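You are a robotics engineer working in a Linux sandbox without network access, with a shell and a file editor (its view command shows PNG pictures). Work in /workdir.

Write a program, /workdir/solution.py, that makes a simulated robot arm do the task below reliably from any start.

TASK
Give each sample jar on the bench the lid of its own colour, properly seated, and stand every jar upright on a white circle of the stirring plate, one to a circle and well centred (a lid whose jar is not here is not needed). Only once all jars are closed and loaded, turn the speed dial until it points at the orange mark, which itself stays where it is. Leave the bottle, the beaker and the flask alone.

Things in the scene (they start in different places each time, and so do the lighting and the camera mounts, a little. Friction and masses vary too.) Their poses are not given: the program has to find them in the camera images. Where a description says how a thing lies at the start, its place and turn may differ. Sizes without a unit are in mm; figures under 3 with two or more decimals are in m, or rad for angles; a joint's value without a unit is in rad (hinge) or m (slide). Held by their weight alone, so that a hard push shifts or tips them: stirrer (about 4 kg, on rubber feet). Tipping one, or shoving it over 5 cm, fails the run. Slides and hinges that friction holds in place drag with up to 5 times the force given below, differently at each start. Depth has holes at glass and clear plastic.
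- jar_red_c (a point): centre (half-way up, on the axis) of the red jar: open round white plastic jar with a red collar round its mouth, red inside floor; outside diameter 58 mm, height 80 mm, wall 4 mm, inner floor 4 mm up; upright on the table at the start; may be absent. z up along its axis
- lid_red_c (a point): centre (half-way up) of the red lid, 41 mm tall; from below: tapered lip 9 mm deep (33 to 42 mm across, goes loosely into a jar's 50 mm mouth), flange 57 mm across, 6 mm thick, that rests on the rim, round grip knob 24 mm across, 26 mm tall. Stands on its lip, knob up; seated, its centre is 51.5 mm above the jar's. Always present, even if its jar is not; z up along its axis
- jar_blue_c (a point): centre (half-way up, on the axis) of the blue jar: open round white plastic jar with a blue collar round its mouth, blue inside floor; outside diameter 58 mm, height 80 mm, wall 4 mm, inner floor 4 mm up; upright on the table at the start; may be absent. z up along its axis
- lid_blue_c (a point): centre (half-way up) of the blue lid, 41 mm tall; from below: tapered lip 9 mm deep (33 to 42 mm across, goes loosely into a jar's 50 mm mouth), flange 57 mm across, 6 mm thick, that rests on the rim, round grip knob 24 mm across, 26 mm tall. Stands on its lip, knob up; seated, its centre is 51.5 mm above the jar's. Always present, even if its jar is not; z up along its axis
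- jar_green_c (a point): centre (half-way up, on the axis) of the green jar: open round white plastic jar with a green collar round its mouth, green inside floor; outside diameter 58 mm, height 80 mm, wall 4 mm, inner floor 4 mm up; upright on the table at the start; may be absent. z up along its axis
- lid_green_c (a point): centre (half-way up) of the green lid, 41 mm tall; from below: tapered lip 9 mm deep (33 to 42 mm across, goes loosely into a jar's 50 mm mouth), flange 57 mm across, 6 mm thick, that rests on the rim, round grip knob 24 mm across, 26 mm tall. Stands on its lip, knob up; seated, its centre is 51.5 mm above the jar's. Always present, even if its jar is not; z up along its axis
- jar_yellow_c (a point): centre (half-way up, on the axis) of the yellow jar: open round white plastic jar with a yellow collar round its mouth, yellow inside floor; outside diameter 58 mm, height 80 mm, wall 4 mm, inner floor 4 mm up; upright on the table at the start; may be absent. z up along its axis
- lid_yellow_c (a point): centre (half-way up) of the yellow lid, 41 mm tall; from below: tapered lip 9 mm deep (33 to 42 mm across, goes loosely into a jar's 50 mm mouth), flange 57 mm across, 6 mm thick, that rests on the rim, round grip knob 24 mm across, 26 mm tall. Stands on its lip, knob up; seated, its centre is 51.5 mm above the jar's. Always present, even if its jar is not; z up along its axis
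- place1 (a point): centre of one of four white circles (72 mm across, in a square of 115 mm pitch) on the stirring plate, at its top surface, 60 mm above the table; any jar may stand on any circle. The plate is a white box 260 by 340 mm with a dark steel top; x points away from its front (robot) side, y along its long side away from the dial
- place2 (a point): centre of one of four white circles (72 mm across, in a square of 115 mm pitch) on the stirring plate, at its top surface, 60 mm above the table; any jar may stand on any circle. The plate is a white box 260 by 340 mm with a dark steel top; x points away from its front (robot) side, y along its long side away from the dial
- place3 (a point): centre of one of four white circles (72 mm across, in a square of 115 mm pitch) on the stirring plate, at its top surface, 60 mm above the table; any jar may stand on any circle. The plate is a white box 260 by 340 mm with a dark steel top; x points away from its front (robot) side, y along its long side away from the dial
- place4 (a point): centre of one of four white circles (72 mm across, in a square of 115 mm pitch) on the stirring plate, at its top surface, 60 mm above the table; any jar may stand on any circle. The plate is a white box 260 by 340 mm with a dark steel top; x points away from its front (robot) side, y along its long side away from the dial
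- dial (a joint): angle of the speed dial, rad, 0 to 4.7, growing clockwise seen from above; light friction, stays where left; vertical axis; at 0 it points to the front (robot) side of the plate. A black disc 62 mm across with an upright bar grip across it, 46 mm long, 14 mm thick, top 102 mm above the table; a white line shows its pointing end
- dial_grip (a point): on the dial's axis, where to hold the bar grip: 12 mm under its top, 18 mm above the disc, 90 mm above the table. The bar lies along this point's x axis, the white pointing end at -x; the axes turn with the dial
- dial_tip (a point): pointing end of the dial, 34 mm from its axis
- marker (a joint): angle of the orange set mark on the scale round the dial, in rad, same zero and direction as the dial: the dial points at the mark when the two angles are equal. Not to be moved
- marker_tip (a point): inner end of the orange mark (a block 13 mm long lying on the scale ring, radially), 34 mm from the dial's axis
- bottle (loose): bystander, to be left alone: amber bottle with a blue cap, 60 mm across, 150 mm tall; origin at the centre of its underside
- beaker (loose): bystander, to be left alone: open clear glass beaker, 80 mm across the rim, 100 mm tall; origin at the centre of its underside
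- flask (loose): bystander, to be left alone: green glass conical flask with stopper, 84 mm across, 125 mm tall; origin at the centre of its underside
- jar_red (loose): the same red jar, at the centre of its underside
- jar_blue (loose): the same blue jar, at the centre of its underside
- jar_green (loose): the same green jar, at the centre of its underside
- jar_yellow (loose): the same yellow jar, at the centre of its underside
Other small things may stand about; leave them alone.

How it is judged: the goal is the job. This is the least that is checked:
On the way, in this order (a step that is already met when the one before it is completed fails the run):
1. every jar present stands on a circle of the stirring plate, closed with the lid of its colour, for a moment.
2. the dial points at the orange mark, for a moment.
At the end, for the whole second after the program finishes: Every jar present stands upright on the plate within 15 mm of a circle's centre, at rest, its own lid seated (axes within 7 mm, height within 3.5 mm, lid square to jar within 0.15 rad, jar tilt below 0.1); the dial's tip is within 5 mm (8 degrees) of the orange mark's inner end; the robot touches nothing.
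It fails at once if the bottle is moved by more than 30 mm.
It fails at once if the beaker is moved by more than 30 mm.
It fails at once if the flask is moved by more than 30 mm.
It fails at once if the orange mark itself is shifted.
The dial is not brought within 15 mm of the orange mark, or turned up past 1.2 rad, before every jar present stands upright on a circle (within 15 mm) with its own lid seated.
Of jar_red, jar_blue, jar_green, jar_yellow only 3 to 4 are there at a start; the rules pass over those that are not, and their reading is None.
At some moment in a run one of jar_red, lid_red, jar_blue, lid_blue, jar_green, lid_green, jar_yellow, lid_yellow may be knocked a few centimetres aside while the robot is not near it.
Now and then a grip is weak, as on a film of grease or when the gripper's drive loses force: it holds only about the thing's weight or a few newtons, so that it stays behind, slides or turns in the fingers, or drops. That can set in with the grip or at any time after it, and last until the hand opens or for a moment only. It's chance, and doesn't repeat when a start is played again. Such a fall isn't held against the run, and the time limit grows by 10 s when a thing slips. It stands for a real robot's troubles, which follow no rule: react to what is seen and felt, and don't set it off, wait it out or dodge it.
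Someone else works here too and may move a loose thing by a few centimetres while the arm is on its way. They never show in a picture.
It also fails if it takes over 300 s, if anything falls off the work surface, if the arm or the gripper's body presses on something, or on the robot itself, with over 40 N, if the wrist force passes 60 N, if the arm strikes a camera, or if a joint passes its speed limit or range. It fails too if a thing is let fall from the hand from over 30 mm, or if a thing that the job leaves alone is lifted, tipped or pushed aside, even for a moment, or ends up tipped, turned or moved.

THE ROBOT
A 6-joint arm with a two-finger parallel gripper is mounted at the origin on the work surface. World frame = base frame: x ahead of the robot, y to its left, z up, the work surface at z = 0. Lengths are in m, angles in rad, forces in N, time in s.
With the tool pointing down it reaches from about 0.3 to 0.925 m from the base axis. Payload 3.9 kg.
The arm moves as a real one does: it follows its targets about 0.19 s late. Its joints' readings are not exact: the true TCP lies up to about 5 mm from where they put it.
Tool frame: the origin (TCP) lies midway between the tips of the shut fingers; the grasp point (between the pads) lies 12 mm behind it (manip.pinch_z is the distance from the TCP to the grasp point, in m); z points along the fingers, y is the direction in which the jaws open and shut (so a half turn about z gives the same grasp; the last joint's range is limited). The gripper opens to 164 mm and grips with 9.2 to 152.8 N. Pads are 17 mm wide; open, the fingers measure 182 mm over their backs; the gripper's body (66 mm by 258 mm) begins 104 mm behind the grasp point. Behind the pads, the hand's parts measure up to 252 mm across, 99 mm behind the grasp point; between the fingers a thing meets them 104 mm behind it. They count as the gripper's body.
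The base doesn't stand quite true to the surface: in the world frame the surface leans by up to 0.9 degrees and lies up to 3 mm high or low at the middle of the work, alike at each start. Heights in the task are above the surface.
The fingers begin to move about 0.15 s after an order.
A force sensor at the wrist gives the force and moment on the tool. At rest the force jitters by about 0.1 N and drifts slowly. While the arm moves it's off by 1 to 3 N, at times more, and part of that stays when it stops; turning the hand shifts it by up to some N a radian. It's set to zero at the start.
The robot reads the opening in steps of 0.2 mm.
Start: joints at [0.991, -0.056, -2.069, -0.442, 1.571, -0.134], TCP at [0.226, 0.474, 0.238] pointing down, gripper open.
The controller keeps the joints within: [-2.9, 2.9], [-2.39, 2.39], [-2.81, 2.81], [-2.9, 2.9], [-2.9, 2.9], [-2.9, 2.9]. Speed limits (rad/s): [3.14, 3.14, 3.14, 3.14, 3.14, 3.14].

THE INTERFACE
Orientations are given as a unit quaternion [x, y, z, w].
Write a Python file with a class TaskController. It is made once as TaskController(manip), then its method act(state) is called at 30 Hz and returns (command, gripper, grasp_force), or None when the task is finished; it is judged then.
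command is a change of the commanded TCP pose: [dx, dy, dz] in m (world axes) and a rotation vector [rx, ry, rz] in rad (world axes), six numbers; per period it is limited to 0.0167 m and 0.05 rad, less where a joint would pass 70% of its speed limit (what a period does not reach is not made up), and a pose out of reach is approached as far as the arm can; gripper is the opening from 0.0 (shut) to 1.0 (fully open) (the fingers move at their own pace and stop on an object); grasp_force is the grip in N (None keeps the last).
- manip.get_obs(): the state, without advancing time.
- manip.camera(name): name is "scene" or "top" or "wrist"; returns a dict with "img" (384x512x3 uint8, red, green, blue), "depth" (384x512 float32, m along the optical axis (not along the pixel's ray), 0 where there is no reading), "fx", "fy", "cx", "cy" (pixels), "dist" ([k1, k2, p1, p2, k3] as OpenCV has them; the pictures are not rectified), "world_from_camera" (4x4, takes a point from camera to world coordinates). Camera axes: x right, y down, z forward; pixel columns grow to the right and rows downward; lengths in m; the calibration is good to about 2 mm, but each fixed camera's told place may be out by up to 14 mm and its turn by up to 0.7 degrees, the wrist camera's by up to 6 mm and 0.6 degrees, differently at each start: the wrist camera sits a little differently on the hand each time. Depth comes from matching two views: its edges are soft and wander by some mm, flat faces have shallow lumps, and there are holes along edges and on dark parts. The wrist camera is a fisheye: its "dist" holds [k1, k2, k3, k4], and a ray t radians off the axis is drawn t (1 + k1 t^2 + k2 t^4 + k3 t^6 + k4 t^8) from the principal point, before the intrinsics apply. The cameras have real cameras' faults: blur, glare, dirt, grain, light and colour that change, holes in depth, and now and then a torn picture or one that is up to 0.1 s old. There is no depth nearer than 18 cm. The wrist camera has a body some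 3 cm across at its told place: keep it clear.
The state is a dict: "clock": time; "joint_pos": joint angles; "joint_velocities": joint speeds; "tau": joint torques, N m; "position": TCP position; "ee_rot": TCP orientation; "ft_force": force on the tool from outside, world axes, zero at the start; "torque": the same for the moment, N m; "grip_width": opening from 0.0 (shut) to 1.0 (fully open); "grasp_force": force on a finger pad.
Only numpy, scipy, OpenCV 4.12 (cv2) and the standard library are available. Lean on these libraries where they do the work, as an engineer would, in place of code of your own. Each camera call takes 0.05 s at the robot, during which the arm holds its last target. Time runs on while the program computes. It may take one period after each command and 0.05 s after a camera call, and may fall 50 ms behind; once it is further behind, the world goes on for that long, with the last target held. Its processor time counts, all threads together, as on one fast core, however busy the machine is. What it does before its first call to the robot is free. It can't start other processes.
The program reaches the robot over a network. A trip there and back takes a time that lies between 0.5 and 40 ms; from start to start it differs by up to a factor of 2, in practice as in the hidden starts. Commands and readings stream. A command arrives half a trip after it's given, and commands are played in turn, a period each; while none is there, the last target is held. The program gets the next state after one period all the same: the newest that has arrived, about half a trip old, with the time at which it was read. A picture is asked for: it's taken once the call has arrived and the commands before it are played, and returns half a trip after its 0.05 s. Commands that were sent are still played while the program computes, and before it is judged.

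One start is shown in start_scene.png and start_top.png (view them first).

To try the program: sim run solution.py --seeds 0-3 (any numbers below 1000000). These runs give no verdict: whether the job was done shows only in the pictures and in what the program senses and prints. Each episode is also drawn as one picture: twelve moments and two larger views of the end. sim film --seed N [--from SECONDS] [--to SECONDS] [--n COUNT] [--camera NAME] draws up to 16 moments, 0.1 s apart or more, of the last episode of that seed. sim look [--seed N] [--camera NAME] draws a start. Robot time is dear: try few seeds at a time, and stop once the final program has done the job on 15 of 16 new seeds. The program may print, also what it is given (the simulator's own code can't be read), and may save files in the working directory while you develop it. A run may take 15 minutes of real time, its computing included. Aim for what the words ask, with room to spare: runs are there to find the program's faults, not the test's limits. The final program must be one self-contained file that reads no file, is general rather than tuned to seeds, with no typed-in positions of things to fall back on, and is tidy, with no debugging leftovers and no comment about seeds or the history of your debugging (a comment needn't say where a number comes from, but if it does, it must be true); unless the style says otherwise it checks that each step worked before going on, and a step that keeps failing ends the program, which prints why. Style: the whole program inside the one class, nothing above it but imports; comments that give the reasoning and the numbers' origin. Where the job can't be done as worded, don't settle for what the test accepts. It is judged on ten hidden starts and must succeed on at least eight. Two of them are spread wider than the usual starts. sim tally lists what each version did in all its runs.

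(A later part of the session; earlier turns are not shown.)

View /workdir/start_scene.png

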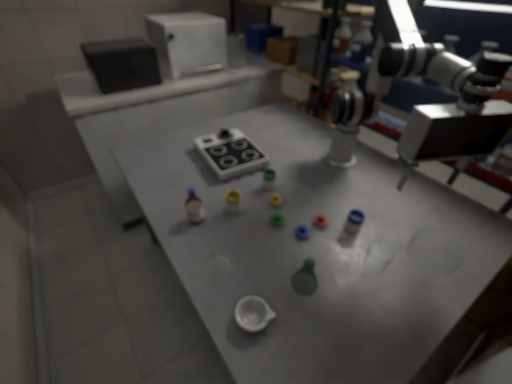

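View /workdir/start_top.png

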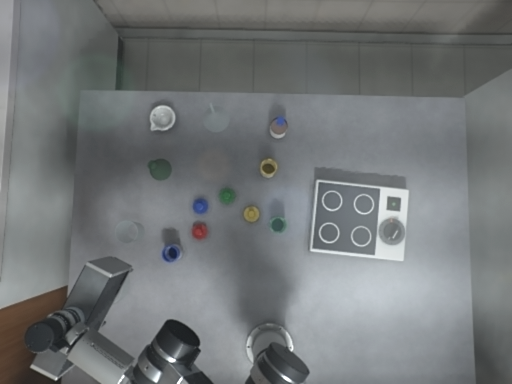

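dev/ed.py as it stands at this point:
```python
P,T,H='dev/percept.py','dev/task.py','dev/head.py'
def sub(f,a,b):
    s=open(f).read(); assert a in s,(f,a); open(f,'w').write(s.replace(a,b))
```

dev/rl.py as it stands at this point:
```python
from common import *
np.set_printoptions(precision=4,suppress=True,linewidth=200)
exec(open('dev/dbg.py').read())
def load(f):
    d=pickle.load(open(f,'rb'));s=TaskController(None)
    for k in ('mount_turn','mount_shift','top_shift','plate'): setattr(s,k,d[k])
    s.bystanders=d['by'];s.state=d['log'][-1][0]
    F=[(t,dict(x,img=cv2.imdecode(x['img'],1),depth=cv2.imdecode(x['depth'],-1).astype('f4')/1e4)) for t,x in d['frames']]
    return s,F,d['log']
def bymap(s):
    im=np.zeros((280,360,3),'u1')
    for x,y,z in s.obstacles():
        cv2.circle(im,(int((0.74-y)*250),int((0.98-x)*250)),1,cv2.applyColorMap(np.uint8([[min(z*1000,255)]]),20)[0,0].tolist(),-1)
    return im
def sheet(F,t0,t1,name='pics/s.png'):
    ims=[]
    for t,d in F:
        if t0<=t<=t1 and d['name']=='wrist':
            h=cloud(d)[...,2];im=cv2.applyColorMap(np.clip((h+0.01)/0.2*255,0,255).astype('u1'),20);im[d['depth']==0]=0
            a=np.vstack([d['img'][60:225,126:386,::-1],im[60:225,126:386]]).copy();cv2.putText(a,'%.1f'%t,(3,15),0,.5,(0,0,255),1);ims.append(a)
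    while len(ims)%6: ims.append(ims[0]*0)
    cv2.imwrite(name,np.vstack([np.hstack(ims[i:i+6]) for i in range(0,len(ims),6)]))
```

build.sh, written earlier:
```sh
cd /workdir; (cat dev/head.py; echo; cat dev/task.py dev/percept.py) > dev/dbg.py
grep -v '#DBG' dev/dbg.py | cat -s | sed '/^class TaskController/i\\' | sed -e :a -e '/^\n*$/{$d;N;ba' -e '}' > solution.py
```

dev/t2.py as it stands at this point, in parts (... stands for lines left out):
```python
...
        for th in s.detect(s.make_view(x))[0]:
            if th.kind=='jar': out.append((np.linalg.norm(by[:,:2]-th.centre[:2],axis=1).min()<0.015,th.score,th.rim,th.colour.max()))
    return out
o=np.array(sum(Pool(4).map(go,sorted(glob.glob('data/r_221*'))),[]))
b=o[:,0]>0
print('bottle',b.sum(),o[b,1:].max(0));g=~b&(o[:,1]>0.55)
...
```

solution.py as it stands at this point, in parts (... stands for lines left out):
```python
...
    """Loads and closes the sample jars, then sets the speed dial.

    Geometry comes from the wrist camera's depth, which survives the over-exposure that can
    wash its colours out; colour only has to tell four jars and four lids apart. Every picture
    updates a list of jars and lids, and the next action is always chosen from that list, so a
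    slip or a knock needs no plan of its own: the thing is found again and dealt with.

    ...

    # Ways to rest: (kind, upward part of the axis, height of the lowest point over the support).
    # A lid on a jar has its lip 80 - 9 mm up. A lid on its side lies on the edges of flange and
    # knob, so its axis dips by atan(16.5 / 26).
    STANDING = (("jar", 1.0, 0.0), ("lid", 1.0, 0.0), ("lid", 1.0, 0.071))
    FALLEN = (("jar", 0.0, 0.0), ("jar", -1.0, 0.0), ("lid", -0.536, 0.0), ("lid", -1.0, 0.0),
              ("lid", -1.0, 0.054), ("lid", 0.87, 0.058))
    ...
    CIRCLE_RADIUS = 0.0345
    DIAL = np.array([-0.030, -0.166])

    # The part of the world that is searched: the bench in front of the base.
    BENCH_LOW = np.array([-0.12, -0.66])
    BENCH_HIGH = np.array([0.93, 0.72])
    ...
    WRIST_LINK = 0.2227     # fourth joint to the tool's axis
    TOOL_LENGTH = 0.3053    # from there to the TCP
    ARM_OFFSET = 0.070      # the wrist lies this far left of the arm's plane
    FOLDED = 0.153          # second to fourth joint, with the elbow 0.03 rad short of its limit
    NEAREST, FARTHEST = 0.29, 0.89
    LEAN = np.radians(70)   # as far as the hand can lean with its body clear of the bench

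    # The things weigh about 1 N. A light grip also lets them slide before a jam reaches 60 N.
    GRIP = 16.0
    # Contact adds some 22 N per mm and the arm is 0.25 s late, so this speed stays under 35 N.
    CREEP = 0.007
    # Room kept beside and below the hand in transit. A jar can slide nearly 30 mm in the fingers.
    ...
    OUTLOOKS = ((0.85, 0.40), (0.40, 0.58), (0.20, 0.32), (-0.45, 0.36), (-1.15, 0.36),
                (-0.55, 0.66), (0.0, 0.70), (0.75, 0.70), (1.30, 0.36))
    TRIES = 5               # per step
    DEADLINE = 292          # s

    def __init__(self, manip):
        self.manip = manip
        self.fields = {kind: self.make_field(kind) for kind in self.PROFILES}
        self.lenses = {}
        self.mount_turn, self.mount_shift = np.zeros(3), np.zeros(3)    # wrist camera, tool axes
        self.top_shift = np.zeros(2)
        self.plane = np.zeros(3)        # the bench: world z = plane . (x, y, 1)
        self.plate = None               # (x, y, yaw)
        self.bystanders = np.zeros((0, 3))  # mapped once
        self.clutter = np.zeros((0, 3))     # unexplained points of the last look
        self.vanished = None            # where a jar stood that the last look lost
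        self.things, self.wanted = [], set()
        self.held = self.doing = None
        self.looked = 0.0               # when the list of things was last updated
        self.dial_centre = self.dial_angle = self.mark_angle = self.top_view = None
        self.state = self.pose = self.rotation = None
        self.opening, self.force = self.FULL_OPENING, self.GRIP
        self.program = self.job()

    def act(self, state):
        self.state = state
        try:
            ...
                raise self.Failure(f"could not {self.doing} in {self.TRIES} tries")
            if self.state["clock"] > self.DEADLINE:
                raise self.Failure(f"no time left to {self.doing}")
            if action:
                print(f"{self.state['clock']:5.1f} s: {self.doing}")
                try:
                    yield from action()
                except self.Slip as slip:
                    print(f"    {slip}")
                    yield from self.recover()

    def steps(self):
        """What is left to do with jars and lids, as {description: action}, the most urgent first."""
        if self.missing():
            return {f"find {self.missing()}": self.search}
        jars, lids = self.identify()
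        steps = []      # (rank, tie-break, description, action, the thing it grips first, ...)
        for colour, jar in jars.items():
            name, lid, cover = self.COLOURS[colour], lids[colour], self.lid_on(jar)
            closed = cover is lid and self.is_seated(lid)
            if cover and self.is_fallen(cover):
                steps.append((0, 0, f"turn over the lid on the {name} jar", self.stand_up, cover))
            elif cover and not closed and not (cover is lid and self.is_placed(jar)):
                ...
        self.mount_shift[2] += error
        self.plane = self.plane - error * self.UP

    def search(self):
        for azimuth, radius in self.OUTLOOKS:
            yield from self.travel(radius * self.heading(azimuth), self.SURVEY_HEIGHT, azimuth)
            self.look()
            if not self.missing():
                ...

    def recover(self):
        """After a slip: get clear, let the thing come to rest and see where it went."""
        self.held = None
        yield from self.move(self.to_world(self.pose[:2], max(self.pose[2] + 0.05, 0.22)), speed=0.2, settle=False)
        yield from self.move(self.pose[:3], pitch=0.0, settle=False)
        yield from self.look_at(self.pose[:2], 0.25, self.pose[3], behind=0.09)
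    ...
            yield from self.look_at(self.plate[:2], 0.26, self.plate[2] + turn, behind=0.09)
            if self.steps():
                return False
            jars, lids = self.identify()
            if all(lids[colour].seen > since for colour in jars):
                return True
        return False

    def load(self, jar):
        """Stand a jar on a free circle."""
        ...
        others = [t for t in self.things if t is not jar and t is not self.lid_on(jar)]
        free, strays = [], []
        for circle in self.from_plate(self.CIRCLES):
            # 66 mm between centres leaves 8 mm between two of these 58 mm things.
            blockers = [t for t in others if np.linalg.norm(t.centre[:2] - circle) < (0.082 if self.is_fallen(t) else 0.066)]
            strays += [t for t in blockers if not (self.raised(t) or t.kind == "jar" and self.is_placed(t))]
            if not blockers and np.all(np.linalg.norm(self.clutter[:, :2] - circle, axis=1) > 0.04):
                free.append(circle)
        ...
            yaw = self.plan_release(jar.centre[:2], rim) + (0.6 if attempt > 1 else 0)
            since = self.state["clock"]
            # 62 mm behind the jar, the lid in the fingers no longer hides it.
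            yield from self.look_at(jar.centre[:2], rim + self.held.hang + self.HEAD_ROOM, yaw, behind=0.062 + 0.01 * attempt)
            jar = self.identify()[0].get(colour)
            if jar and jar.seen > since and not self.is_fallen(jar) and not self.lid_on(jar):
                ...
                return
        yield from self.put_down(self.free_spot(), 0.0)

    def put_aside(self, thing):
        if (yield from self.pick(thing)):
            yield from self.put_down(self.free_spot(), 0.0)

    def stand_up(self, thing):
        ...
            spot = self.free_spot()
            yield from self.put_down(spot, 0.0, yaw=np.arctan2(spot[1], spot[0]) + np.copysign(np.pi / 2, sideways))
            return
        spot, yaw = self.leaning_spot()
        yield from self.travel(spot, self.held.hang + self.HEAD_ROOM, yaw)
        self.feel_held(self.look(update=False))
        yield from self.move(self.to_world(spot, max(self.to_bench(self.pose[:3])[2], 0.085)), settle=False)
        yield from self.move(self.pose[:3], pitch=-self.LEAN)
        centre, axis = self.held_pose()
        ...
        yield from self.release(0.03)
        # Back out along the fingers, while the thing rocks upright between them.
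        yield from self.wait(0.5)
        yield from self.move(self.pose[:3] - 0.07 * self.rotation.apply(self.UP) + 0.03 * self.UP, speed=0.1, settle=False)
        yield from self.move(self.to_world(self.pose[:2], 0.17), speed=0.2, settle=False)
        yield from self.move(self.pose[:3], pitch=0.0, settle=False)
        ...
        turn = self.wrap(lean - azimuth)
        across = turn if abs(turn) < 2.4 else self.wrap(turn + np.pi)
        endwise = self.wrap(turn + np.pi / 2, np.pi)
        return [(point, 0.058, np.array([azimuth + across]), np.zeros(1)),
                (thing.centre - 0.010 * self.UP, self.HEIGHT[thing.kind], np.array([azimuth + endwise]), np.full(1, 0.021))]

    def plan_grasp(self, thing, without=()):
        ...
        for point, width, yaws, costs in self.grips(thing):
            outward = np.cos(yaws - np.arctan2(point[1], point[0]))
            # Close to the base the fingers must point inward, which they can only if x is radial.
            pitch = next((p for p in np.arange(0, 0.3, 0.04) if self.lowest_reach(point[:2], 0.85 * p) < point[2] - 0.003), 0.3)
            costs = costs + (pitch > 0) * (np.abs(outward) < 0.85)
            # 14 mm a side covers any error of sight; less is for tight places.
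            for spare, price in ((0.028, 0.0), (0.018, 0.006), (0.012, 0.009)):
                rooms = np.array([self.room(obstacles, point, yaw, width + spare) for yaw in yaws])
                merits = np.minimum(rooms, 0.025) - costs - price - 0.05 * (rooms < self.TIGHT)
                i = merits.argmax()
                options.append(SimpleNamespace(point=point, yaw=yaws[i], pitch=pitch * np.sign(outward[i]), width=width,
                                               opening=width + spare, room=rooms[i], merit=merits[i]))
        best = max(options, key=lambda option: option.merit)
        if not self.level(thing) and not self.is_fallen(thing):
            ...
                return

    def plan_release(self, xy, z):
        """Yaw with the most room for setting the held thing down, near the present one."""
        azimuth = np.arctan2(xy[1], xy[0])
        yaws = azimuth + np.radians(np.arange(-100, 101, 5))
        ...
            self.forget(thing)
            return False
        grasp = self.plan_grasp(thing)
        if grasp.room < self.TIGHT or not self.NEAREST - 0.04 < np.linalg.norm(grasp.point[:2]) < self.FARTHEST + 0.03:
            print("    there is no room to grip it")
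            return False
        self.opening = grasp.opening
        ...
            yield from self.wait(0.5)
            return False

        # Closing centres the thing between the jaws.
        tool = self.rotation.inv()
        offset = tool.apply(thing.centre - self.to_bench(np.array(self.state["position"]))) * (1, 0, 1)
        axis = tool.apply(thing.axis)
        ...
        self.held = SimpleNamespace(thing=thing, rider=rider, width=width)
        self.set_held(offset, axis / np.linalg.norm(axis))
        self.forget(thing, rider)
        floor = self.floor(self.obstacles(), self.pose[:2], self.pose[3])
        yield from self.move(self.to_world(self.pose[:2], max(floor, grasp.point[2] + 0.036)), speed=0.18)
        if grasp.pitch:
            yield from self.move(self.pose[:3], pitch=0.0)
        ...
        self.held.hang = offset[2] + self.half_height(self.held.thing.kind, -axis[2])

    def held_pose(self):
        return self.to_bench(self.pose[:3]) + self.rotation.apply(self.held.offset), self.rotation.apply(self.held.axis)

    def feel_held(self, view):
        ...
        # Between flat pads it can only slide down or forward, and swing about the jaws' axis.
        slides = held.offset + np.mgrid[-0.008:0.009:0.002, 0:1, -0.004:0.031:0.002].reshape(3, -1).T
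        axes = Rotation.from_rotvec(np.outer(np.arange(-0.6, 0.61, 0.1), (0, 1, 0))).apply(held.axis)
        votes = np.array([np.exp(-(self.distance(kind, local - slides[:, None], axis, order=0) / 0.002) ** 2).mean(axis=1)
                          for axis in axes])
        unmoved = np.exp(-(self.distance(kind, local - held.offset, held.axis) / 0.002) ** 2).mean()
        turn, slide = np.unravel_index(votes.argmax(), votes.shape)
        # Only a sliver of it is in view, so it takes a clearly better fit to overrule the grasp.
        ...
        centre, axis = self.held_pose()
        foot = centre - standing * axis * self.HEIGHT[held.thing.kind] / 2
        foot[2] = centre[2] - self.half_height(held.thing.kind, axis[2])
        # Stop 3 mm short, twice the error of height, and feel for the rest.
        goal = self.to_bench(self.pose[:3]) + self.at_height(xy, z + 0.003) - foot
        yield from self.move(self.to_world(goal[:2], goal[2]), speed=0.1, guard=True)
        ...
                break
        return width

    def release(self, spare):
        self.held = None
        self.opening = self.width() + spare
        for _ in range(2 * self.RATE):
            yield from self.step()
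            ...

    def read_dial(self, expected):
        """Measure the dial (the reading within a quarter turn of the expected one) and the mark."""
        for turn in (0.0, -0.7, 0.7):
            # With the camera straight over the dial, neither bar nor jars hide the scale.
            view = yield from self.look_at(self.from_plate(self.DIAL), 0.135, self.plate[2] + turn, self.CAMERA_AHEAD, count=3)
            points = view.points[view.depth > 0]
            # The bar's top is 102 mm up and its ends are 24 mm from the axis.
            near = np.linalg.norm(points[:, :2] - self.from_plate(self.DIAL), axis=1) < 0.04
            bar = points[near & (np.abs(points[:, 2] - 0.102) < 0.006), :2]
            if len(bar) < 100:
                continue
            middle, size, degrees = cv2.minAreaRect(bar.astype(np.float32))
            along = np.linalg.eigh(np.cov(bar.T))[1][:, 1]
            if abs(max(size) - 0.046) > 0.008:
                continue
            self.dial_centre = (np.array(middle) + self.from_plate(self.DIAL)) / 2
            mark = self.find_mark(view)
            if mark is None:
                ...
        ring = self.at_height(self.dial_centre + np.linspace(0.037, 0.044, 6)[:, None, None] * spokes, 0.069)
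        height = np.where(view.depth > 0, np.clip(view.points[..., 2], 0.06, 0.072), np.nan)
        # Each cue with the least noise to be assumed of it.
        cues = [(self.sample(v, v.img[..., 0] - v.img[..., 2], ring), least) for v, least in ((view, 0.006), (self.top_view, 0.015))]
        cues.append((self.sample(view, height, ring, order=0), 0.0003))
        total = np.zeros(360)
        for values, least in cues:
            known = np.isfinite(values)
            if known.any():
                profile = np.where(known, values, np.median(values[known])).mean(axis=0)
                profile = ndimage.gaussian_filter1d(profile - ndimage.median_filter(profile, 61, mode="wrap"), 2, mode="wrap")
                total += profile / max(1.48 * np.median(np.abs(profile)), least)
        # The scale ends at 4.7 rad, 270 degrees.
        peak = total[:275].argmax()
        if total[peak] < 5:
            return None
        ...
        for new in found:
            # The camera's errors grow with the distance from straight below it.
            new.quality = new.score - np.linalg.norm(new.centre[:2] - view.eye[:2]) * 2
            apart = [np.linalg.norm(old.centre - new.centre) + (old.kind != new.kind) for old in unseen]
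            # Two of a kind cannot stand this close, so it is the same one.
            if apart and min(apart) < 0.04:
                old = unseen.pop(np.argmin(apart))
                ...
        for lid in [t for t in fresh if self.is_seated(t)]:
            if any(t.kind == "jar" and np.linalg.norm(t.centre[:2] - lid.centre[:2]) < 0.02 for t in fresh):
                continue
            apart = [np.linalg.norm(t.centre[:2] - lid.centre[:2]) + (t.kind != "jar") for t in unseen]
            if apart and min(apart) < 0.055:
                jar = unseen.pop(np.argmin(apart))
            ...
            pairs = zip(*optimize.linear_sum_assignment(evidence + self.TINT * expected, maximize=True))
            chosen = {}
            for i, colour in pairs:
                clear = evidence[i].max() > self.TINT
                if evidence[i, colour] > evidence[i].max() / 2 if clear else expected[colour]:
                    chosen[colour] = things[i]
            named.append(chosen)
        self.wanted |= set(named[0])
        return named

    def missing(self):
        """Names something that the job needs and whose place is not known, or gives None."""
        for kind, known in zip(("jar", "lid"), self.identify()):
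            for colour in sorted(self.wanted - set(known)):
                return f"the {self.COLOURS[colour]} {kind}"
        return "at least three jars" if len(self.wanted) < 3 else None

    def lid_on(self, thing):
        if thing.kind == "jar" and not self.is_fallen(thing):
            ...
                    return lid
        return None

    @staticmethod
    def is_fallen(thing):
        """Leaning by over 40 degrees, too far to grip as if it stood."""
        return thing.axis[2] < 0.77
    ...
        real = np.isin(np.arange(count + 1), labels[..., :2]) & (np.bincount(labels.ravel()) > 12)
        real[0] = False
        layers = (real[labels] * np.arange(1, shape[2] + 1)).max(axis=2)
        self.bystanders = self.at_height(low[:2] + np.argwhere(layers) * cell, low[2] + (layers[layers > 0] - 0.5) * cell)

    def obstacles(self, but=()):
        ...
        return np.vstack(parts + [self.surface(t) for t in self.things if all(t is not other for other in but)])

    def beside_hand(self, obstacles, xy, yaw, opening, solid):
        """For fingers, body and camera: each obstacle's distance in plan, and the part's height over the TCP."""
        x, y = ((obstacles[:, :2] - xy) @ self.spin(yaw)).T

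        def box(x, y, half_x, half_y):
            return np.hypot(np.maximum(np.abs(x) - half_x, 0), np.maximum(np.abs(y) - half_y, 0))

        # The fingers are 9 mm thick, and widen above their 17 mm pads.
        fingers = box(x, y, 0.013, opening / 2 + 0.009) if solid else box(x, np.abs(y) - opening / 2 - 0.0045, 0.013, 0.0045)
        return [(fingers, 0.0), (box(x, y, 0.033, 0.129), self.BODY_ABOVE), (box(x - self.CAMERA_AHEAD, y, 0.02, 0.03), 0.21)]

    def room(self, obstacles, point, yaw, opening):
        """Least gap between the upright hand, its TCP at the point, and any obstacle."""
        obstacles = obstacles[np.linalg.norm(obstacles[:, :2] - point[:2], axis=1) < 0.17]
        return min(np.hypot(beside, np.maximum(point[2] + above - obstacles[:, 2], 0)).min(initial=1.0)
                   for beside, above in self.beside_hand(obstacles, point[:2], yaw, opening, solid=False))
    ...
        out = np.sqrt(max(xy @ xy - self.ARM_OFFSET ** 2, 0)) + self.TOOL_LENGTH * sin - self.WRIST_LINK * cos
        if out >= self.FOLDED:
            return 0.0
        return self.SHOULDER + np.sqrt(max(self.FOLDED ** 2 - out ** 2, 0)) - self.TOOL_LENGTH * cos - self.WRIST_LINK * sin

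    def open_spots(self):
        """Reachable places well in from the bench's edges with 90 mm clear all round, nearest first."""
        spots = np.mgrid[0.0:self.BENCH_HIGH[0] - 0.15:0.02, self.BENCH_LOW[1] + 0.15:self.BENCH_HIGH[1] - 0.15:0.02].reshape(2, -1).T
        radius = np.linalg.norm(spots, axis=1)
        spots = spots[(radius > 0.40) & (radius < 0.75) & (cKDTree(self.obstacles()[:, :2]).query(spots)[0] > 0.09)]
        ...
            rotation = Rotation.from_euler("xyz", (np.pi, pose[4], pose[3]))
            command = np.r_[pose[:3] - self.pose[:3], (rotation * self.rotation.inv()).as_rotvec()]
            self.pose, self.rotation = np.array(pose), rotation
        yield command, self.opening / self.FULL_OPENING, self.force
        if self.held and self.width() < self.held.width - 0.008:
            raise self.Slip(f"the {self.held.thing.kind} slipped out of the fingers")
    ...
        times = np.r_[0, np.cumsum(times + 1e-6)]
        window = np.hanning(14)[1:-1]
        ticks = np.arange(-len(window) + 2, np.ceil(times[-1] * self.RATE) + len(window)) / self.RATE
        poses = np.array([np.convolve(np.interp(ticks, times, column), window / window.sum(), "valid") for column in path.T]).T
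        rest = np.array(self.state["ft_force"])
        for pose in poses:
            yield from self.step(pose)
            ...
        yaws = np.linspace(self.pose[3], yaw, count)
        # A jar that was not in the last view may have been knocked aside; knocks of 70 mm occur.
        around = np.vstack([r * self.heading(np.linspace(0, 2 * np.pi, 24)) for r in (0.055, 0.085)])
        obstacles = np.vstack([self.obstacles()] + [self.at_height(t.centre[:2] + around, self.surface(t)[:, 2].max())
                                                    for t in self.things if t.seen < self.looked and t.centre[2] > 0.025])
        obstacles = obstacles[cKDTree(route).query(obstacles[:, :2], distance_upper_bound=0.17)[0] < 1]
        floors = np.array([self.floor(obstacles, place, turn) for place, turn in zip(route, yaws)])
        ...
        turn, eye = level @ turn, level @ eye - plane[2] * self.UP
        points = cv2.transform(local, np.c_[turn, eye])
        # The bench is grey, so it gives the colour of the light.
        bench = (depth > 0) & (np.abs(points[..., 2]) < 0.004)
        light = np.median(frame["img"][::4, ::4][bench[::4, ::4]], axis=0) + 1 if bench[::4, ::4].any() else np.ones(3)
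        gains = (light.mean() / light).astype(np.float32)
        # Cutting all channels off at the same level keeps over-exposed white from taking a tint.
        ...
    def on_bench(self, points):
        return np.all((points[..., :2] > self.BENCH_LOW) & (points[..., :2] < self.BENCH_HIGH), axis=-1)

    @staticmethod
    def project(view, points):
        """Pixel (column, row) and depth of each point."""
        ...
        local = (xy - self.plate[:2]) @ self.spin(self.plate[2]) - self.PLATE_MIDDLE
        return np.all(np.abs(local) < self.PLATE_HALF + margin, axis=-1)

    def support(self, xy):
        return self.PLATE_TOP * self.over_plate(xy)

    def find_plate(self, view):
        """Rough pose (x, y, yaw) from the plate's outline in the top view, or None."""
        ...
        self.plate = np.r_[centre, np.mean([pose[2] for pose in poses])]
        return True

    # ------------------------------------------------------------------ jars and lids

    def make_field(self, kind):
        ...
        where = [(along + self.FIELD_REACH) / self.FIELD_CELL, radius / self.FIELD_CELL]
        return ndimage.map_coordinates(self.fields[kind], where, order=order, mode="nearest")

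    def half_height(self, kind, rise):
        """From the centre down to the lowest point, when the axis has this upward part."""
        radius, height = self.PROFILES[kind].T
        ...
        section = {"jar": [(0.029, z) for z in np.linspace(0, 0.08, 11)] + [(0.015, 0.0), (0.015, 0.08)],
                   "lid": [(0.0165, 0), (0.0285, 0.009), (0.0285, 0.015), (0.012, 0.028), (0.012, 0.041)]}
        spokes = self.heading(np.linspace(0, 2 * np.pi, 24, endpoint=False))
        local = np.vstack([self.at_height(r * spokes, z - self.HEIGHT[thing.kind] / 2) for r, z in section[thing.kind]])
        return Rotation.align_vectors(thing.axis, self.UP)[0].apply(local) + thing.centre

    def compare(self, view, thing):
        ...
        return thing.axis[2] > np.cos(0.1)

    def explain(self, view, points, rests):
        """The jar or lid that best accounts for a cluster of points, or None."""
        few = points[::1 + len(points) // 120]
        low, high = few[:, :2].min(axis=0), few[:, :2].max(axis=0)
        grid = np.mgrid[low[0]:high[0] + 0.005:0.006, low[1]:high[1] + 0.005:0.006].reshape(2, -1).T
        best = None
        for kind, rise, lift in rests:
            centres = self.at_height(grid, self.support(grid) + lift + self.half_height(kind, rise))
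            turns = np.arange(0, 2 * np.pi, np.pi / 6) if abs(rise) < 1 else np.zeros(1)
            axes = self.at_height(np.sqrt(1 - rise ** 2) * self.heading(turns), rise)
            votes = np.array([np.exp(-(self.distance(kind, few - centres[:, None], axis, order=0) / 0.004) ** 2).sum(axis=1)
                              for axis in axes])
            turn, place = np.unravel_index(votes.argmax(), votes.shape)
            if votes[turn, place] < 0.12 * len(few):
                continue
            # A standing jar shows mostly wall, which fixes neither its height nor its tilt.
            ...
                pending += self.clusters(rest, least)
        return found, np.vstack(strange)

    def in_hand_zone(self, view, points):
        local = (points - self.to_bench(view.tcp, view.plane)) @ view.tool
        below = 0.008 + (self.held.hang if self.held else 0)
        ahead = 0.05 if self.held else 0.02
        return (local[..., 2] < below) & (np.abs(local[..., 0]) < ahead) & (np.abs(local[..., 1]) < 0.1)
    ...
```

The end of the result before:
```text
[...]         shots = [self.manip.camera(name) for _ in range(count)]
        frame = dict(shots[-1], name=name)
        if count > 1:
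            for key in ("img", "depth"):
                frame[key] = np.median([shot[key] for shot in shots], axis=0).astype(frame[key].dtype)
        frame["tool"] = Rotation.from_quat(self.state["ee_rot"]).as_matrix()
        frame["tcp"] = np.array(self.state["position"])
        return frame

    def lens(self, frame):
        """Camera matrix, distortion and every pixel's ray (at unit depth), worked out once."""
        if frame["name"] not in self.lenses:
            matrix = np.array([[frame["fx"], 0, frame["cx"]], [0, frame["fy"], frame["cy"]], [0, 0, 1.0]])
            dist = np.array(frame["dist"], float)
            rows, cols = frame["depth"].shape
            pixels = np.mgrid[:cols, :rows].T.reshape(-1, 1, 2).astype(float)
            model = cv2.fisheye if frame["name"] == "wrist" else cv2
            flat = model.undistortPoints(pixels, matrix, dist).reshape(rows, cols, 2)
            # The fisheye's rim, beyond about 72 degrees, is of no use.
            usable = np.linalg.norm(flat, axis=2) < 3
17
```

```bash
cd /workdir; python3 - <<'E'
import sys;sys.path.insert(0,'dev')
from ed import *
sub(T,"            else:\n                self.dbg('new'","            else:  #DBG\n                self.dbg('new'")
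sub(T,'''            if action:
                print(f"{self.state['clock']:5.1f} s: {self.doing}")
                try:
                    yield from action()
                except self.Slip as slip:
                    print(f"    {slip}")
                    yield from self.recover()
''','''            if action:
                print(f"{self.state['clock']:5.1f} s: {self.doing}")
            while action:
                try:
                    yield from action()
                    action = None
                except self.Slip as slip:
                    print(f"    {slip}")
                    action = self.recover
''')
sub(T,'''        self.held = None
        yield from self.move(self.to_world(self.pose[:2], max(self.pose[2] + 0.05, 0.22))''','''        held, self.held = self.held, None
        # Half a second lets the fingers shut. If they cannot, the thing has only turned in them.
        yield from self.wait(0.5)
        if held and self.width() > 0.004:
            self.held, held.width = held, self.width()
            yield from self.move(self.pose[:3] + 0.05 * self.UP, pitch=0.0, speed=0.15)
            yield from self.put_down(self.free_spot(), 0.0)
            return
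        yield from self.move(self.to_world(self.pose[:2], max(self.pose[2] + 0.05, 0.22))''')
sub(T,'''                clear = evidence[i].max() > self.TINT
                if evidence[i, colour] > evidence[i].max() / 2 if clear else expected[colour]:
                    chosen[colour] = things[i]
            named.append(chosen)
        self.wanted |= set(named[0])
        return named
''','''                if evidence[i].max() <= self.TINT:
                    # Washed out, or a jar bottom up: it takes the likeliest colour left over.
                    if expected[colour] or not self.is_fallen(things[i]):
                        chosen[colour] = things[i]
                elif evidence[i, colour] > evidence[i].max() / 2:
                    chosen[colour] = things[i]
                    if kind == "jar":
                        self.wanted.add(colour)
            named.append(chosen)
        return named
''')
sub(T,'''        for kind, known in zip(("jar", "lid"), self.identify()):
            for colour in sorted(self.wanted - set(known)):
                return f"the {self.COLOURS[colour]} {kind}"
        return "at least three jars" if len(self.wanted) < 3 else None
''','''        jars, lids = self.identify()
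        for kind, lost in (("jar", self.wanted - set(jars)), ("lid", set(jars) - set(lids))):
            if lost:
                return f"the {self.COLOURS[min(lost)]} {kind}"
        return "at least three jars" if len(jars) < 3 else None
''')
sub(T,"self.FULL_OPENING, self.force","self.FULL_OPENING, self.GRIP")
sub(T,"setting the held thing down, near the present one.","setting the held thing down; all else equal, pointing outward.")
sub(T,"Stop 3 mm short, twice the error of height, and","Stop 3 mm short, which is more than the error of height, and")
sub(H,"TRIES = 5 ","TRIES = 6 ")
sub(H,"0.03 rad short","just short")
sub(H,"# The things weigh about 1 N. A light grip also lets them slide before a jam reaches 60 N.","# In N: ample for such light things, and little enough to let them slide if they jam.")
sub(H,"the arm is 0.25 s late, so this speed stays under 35 N.","the arm is 0.25 s late, so this speed stays under 40 N.")
sub(H,"# The part of the world that is searched: the bench in front of the base.","# The bench top, as far as it is searched and mapped (x, y).")
sub(H,"    NEAREST, FARTHEST = 0.29, 0.89\n","    NEAREST, FARTHEST = 0.29, 0.89      # radii to look from, at about the stated reach\n")
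sub(H,"DEADLINE = 292          # s","DEADLINE = 292          # s; nothing worth starting fits in what is left of the 300")
sub(H,'''    # knob, so its axis dips by atan(16.5 / 26).
''','''    # knob, so its axis dips by atan(16.5 / 26). The last two are lids in a jar's mouth: knob
    # down (80 - 26 mm), and sunk in at 30 degrees.
''')
sub(H,"Every picture\n    updates","Every look\n    updates")
s=open(H).read();a=s.index("        self.lenses = {}");b=s.index("        self.program =")
s=s[:a]+'''        self.lenses = {}
        self.mount_turn = np.zeros(3)       # corrections to the wrist camera's mounting, tool axes
        self.mount_shift = np.zeros(3)
        self.top_shift = np.zeros(2)        # and to the top camera's place
        self.plane = np.zeros(3)            # the bench: world z = plane . (x, y, 1)
        self.plate = None                   # (x, y, yaw)
        self.things = []                    # jars and lids: kind, centre, axis, colour, seen, quality
        self.wanted = set()                 # colours of which a jar has been seen
        self.looked = 0.0                   # when the things were last updated
        self.vanished = None                # where a jar stood that the last look lost
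        self.bystanders = np.zeros((0, 3))  # mapped once
        self.clutter = np.zeros((0, 3))     # unexplained points of the last look
        self.top_view = self.dial_centre = self.dial_angle = self.mark_angle = None
        self.state = self.held = self.doing = None
        self.pose = self.rotation = None    # as last commanded
        self.opening = self.FULL_OPENING
'''+s[b:];open(H,'w').write(s)
# long lines
sub(T,'''            blockers = [t for t in others if np.linalg.norm(t.centre[:2] - circle) < (0.082 if self.is_fallen(t) else 0.066)]''','''            blockers = [t for t in others
                        if np.linalg.norm(t.centre[:2] - circle) < (0.082 if self.is_fallen(t) else 0.066)]''')
sub(T,"# 66 mm between centres leaves 8 mm between two of these 58 mm things.","# These distances between centres leave about 8 mm free; a lying jar takes more room.")
sub(T,'''            yield from self.look_at(jar.centre[:2], rim + self.held.hang + self.HEAD_ROOM, yaw, behind=0.062 + 0.01 * attempt)''','''            height = rim + self.held.hang + self.HEAD_ROOM
            yield from self.look_at(jar.centre[:2], height, yaw, behind=0.062 + 0.01 * attempt)''')
sub(T,'''        yield from self.move(self.pose[:3] - 0.07 * self.rotation.apply(self.UP) + 0.03 * self.UP, speed=0.1, settle=False)''','''        away = 0.03 * self.UP - self.rotation.apply([0, 0, 0.07])
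        yield from self.move(self.pose[:3] + away, speed=0.1, settle=False)''')
sub(T,'''        return [(point, 0.058, np.array([azimuth + across]), np.zeros(1)),
                (thing.centre - 0.010 * self.UP, self.HEIGHT[thing.kind], np.array([azimuth + endwise]), np.full(1, 0.021))]''','''        return [(point, 0.058, np.array([azimuth + across]), 0.0),
                (thing.centre - 0.010 * self.UP, self.HEIGHT[thing.kind], np.array([azimuth + endwise]), 0.021)]''')
sub(T,'''            pitch = next((p for p in np.arange(0, 0.3, 0.04) if self.lowest_reach(point[:2], 0.85 * p) < point[2] - 0.003), 0.3)''','''            pitch = next((p for p in np.arange(0, 0.3, 0.04)
                          if self.lowest_reach(point[:2], 0.85 * p) < point[2] - 0.003), 0.3)''')
sub(T,'''                options.append(SimpleNamespace(point=point, yaw=yaws[i], pitch=pitch * np.sign(outward[i]), width=width,
                                               opening=width + spare, room=rooms[i], merit=merits[i]))''','''                options.append(SimpleNamespace(point=point, yaw=yaws[i], pitch=pitch * np.sign(outward[i]),
                                               width=width, opening=width + spare, room=rooms[i], merit=merits[i]))''')
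sub(T,'''        if grasp.room < self.TIGHT or not self.NEAREST - 0.04 < np.linalg.norm(grasp.point[:2]) < self.FARTHEST + 0.03:
            print("    there is no room to grip it")''','''        if grasp.room < self.TIGHT or not 0.28 < np.linalg.norm(grasp.point[:2]) < 0.92:
            print("    it is hemmed in or out of reach")''')
sub(T,'''        return self.to_bench(self.pose[:3]) + self.rotation.apply(self.held.offset), self.rotation.apply(self.held.axis)''','''        centre = self.to_bench(self.pose[:3]) + self.rotation.apply(self.held.offset)
        return centre, self.rotation.apply(self.held.axis)''')
sub(T,'''np.array([np.exp(-(self.distance(kind, local - slides[:, None], axis, order=0) / 0.002) ** 2).mean(axis=1)
                          for axis in axes])
        unmoved = np.exp(-(self.distance(kind, local - held.offset, held.axis) / 0.002) ** 2).mean()''','''self.vote(kind, local, slides, axes, 0.002)
        unmoved = self.vote(kind, local, held.offset[None], held.axis[None], 0.002).item()''')
sub(P,'''np.array([np.exp(-(self.distance(kind, few - centres[:, None], axis, order=0) / 0.004) ** 2).sum(axis=1)
                              for axis in axes])''','''self.vote(kind, few, centres, axes, 0.004)''')
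sub(P,"< 0.12 * len(few):","< 0.12:")
sub(P,"    def half_height(self",'''    def vote(self, kind, points, centres, axes, tolerance):
        """For each axis and centre, the share of the points that lie on the shape."""
        gaps = np.array([self.distance(kind, points - centres[:, None], axis, order=0) for axis in axes])
        return np.exp(-(gaps / tolerance) ** 2).mean(axis=2)

    def half_height(self''')
sub(T,'''            view = yield from self.look_at(self.from_plate(self.DIAL), 0.135, self.plate[2] + turn, self.CAMERA_AHEAD, count=3)''','''            view = yield from self.look_at(axis, 0.135, self.plate[2] + turn, self.CAMERA_AHEAD, count=3)''')
sub(T,'''        for turn in (0.0, -0.7, 0.7):
''','''        axis = self.from_plate(self.DIAL)
        for turn in (0.0, -0.7, 0.7):
''')
sub(T,"points[:, :2] - self.from_plate(self.DIAL), axis=1) < 0.04\n","points[:, :2] - axis, axis=1) < 0.04\n")
sub(T,"(np.array(middle) + self.from_plate(self.DIAL)) / 2","(middle + axis) / 2")
sub(T,"middle, size, degrees = cv2.minAreaRect(bar","middle, size, _ = cv2.minAreaRect(bar")
s=open(T).read();open(T,'w').write(''.join(l for l in s.splitlines(True) if "self.dbg('bar'" not in l))
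sub(T,'''        cues = [(self.sample(v, v.img[..., 0] - v.img[..., 2], ring), least) for v, least in ((view, 0.006), (self.top_view, 0.015))]''','''        cues = [(self.sample(v, v.img[..., 0] - v.img[..., 2], ring), least)
                for v, least in ((view, 0.006), (self.top_view, 0.015))]''')
sub(T,'''                profile = ndimage.gaussian_filter1d(profile - ndimage.median_filter(profile, 61, mode="wrap"), 2, mode="wrap")
''','''                profile -= ndimage.median_filter(profile, 61, mode="wrap")
                profile = ndimage.gaussian_filter1d(profile, 2, mode="wrap")
''')
sub(T,"        # The scale ends at 4.7 rad, 270 degrees.\n","        # The scale ends at 4.7 rad, 270 degrees. The total is in standard deviations of the noise.\n")
sub(T,'''        self.bystanders = self.at_height(low[:2] + np.argwhere(layers) * cell, low[2] + (layers[layers > 0] - 0.5) * cell)''','''        tops = low[2] + (layers[layers > 0] - 0.5) * cell
        self.bystanders = self.at_height(low[:2] + np.argwhere(layers) * cell, tops)''')
sub(T,'''        fingers = box(x, y, 0.013, opening / 2 + 0.009) if solid else box(x, np.abs(y) - opening / 2 - 0.0045, 0.013, 0.0045)
        return [(fingers, 0.0), (box(x, y, 0.033, 0.129), self.BODY_ABOVE), (box(x - self.CAMERA_AHEAD, y, 0.02, 0.03), 0.21)]''','''        if solid:
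            fingers = box(x, y, 0.013, opening / 2 + 0.009)
        else:
            fingers = box(x, np.abs(y) - opening / 2 - 0.0045, 0.013, 0.0045)
        return [(fingers, 0.0), (box(x, y, 0.033, 0.129), self.BODY_ABOVE),
                (box(x - self.CAMERA_AHEAD, y, 0.02, 0.03), 0.21)]''')
sub(T,'''        """For fingers, body and camera: each obstacle's distance in plan, and the part's height over the TCP."""''','''        """For fingers, body and camera: each obstacle's distance in plan, and the part's height over the TCP.

        If solid, the gap between the fingers counts as part of them.
        """''')
sub(T,'''        return self.SHOULDER + np.sqrt(max(self.FOLDED ** 2 - out ** 2, 0)) - self.TOOL_LENGTH * cos - self.WRIST_LINK * sin''','''        up = np.sqrt(max(self.FOLDED ** 2 - out ** 2, 0))
        return self.SHOULDER + up - self.TOOL_LENGTH * cos - self.WRIST_LINK * sin''')
sub(T,'''        spots = np.mgrid[0.0:self.BENCH_HIGH[0] - 0.15:0.02, self.BENCH_LOW[1] + 0.15:self.BENCH_HIGH[1] - 0.15:0.02].reshape(2, -1).T''','''        low, high = self.BENCH_LOW + 0.15, self.BENCH_HIGH - 0.15
        spots = np.mgrid[low[0]:high[0]:0.02, low[1]:high[1]:0.02].reshape(2, -1).T''')
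sub(T,'''        poses = np.array([np.convolve(np.interp(ticks, times, column), window / window.sum(), "valid") for column in path.T]).T''','''        poses = np.array([np.convolve(np.interp(ticks, times, column), window / window.sum(), "valid")
                          for column in path.T]).T''')
sub(T,'''        obstacles = np.vstack([self.obstacles()] + [self.at_height(t.centre[:2] + around, self.surface(t)[:, 2].max())
                                                    for t in self.things if t.seen < self.looked and t.centre[2] > 0.025])''','''        doubtful = [self.at_height(t.centre[:2] + around, self.surface(t)[:, 2].max())
                    for t in self.things if t.seen < self.looked and t.centre[2] > 0.025]
        obstacles = np.vstack([self.obstacles()] + doubtful)''')
sub(P,'''        bench = (depth > 0) & (np.abs(points[..., 2]) < 0.004)
        light = np.median(frame["img"][::4, ::4][bench[::4, ::4]], axis=0) + 1 if bench[::4, ::4].any() else np.ones(3)''','''        bench = frame["img"][(depth > 0) & (np.abs(points[..., 2]) < 0.004)][::8]
        light = np.median(bench, axis=0) + 1 if len(bench) else np.ones(3)''')
sub(P,'''        local = np.vstack([self.at_height(r * spokes, z - self.HEIGHT[thing.kind] / 2) for r, z in section[thing.kind]])
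''','''        middle = self.HEIGHT[thing.kind] / 2
        local = np.vstack([self.at_height(r * spokes, z - middle) for r, z in section[thing.kind]])
''')
sub(T,'''        # Closing centres the thing between the jaws.
''','''        # Closing centres the thing between the jaws and lines it up with them.
''')
sub(T,'''        floor = self.floor(self.obstacles(), self.pose[:2], self.pose[3])
''','''        # Straight up, far enough that a thing which stays behind leaves the fingers altogether.
        floor = self.floor(self.obstacles(), self.pose[:2], self.pose[3])
''')
sub(T,'''        spot, yaw = self.leaning_spot()
''','''        spot, yaw = self.leaning_spot()
''')
sub(T,'''        yield from self.move(self.to_world(spot, max(self.to_bench(self.pose[:3])[2], 0.085))''','''        # High enough for the thing's far end to swing clear of the bench.
        yield from self.move(self.to_world(spot, max(self.to_bench(self.pose[:3])[2], 0.085))''')
sub(T,'''    def search(self):
''','''    def search(self):
        """Look over the bench from one place after another, until nothing is missing."""
''')
sub(T,'''    def put_aside(self, thing):
''','''    def put_aside(self, thing):
        """Move a thing to the nearest free place on the bench."""
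''')
sub(T,'''    def release(self, spare):
''','''    def release(self, spare):
        """Open the fingers by this much, and wait until they have."""
''')
sub(T,'''            # Two of a kind cannot stand''','''            # Two of a kind cannot stand''')
sub(T,'''            apart = [np.linalg.norm(old.centre - new.centre) + (old.kind != new.kind) for old in unseen]''','''            apart = [np.linalg.norm(old.centre - new.centre) if old.kind == new.kind else np.inf for old in unseen]''')
sub(T,'''np.linalg.norm(t.centre[:2] - lid.centre[:2]) + (t.kind != "jar") for t in unseen]''','''np.linalg.norm(t.centre[:2] - lid.centre[:2]) if t.kind == "jar" else np.inf for t in unseen]''')
sub(T,"        for o in unseen: self.dbg('gone'","        for o in unseen: self.dbg('gone'")
sub(P,'''        """The jar or lid that best accounts for a cluster of points, or None."""
''','''        """The jar or lid that best accounts for a cluster of points, or None.

        Each way of resting is tried over a 6 mm grid of places, then refined and scored.
        """
''')
sub(P,'''    def in_hand_zone(self, view, points):
''','''    def in_hand_zone(self, view, points):
        """Points in a box round the open fingers and what they hold."""
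''')
sub(P,'''    def support(self, xy):
''','''    def support(self, xy):
        """Height of what a thing would stand on there: the plate or the bench."""
''')
sub(P,'''    @staticmethod
    def spin(''','''    # ------------------------------------------------------------------ small geometry

    @staticmethod
    def spin(''')
sub(P,"# ------------------------------------------------------------------ jars and lids","# ------------------------------------------------------------------ seeing jars and lids")
E
sh dev/build.sh; python3 -m py_compile solution.py; awk 'length>120{print FILENAME":"FNR": "$0}' solution.py; grep -n -i -E "dbg|seed" solution.py; cat > dev/t3.py <<'E'
from rl import *
out=[[] for _ in range(4)]
for f in sorted(glob.glob('data/r_221*'))[::2]:
    s,F,L=load(f);s.dbg=lambda *a:0
    v=s.make_view(F[3][1])
    for th in s.detect(v)[0]:
        if th.kind=='lid':
            m=(v.depth>0)&(np.linalg.norm(v.points-th.centre,axis=2)<0.025);h=cv2.cvtColor(v.img[m][None],cv2.COLOR_RGB2HSV)[0];h=h[h[:,1]>0.1]
            out[th.colour.argmax()].append(round(float(np.median((h[:,0]+60)%360-60))))
print(out)
E
python3 dev/t3.py
```

```text
[[-1, 0, 1], [60, 60, 46, 60, 60], [134, 129, 131, 128], [225, 222, 210, 223]]
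```

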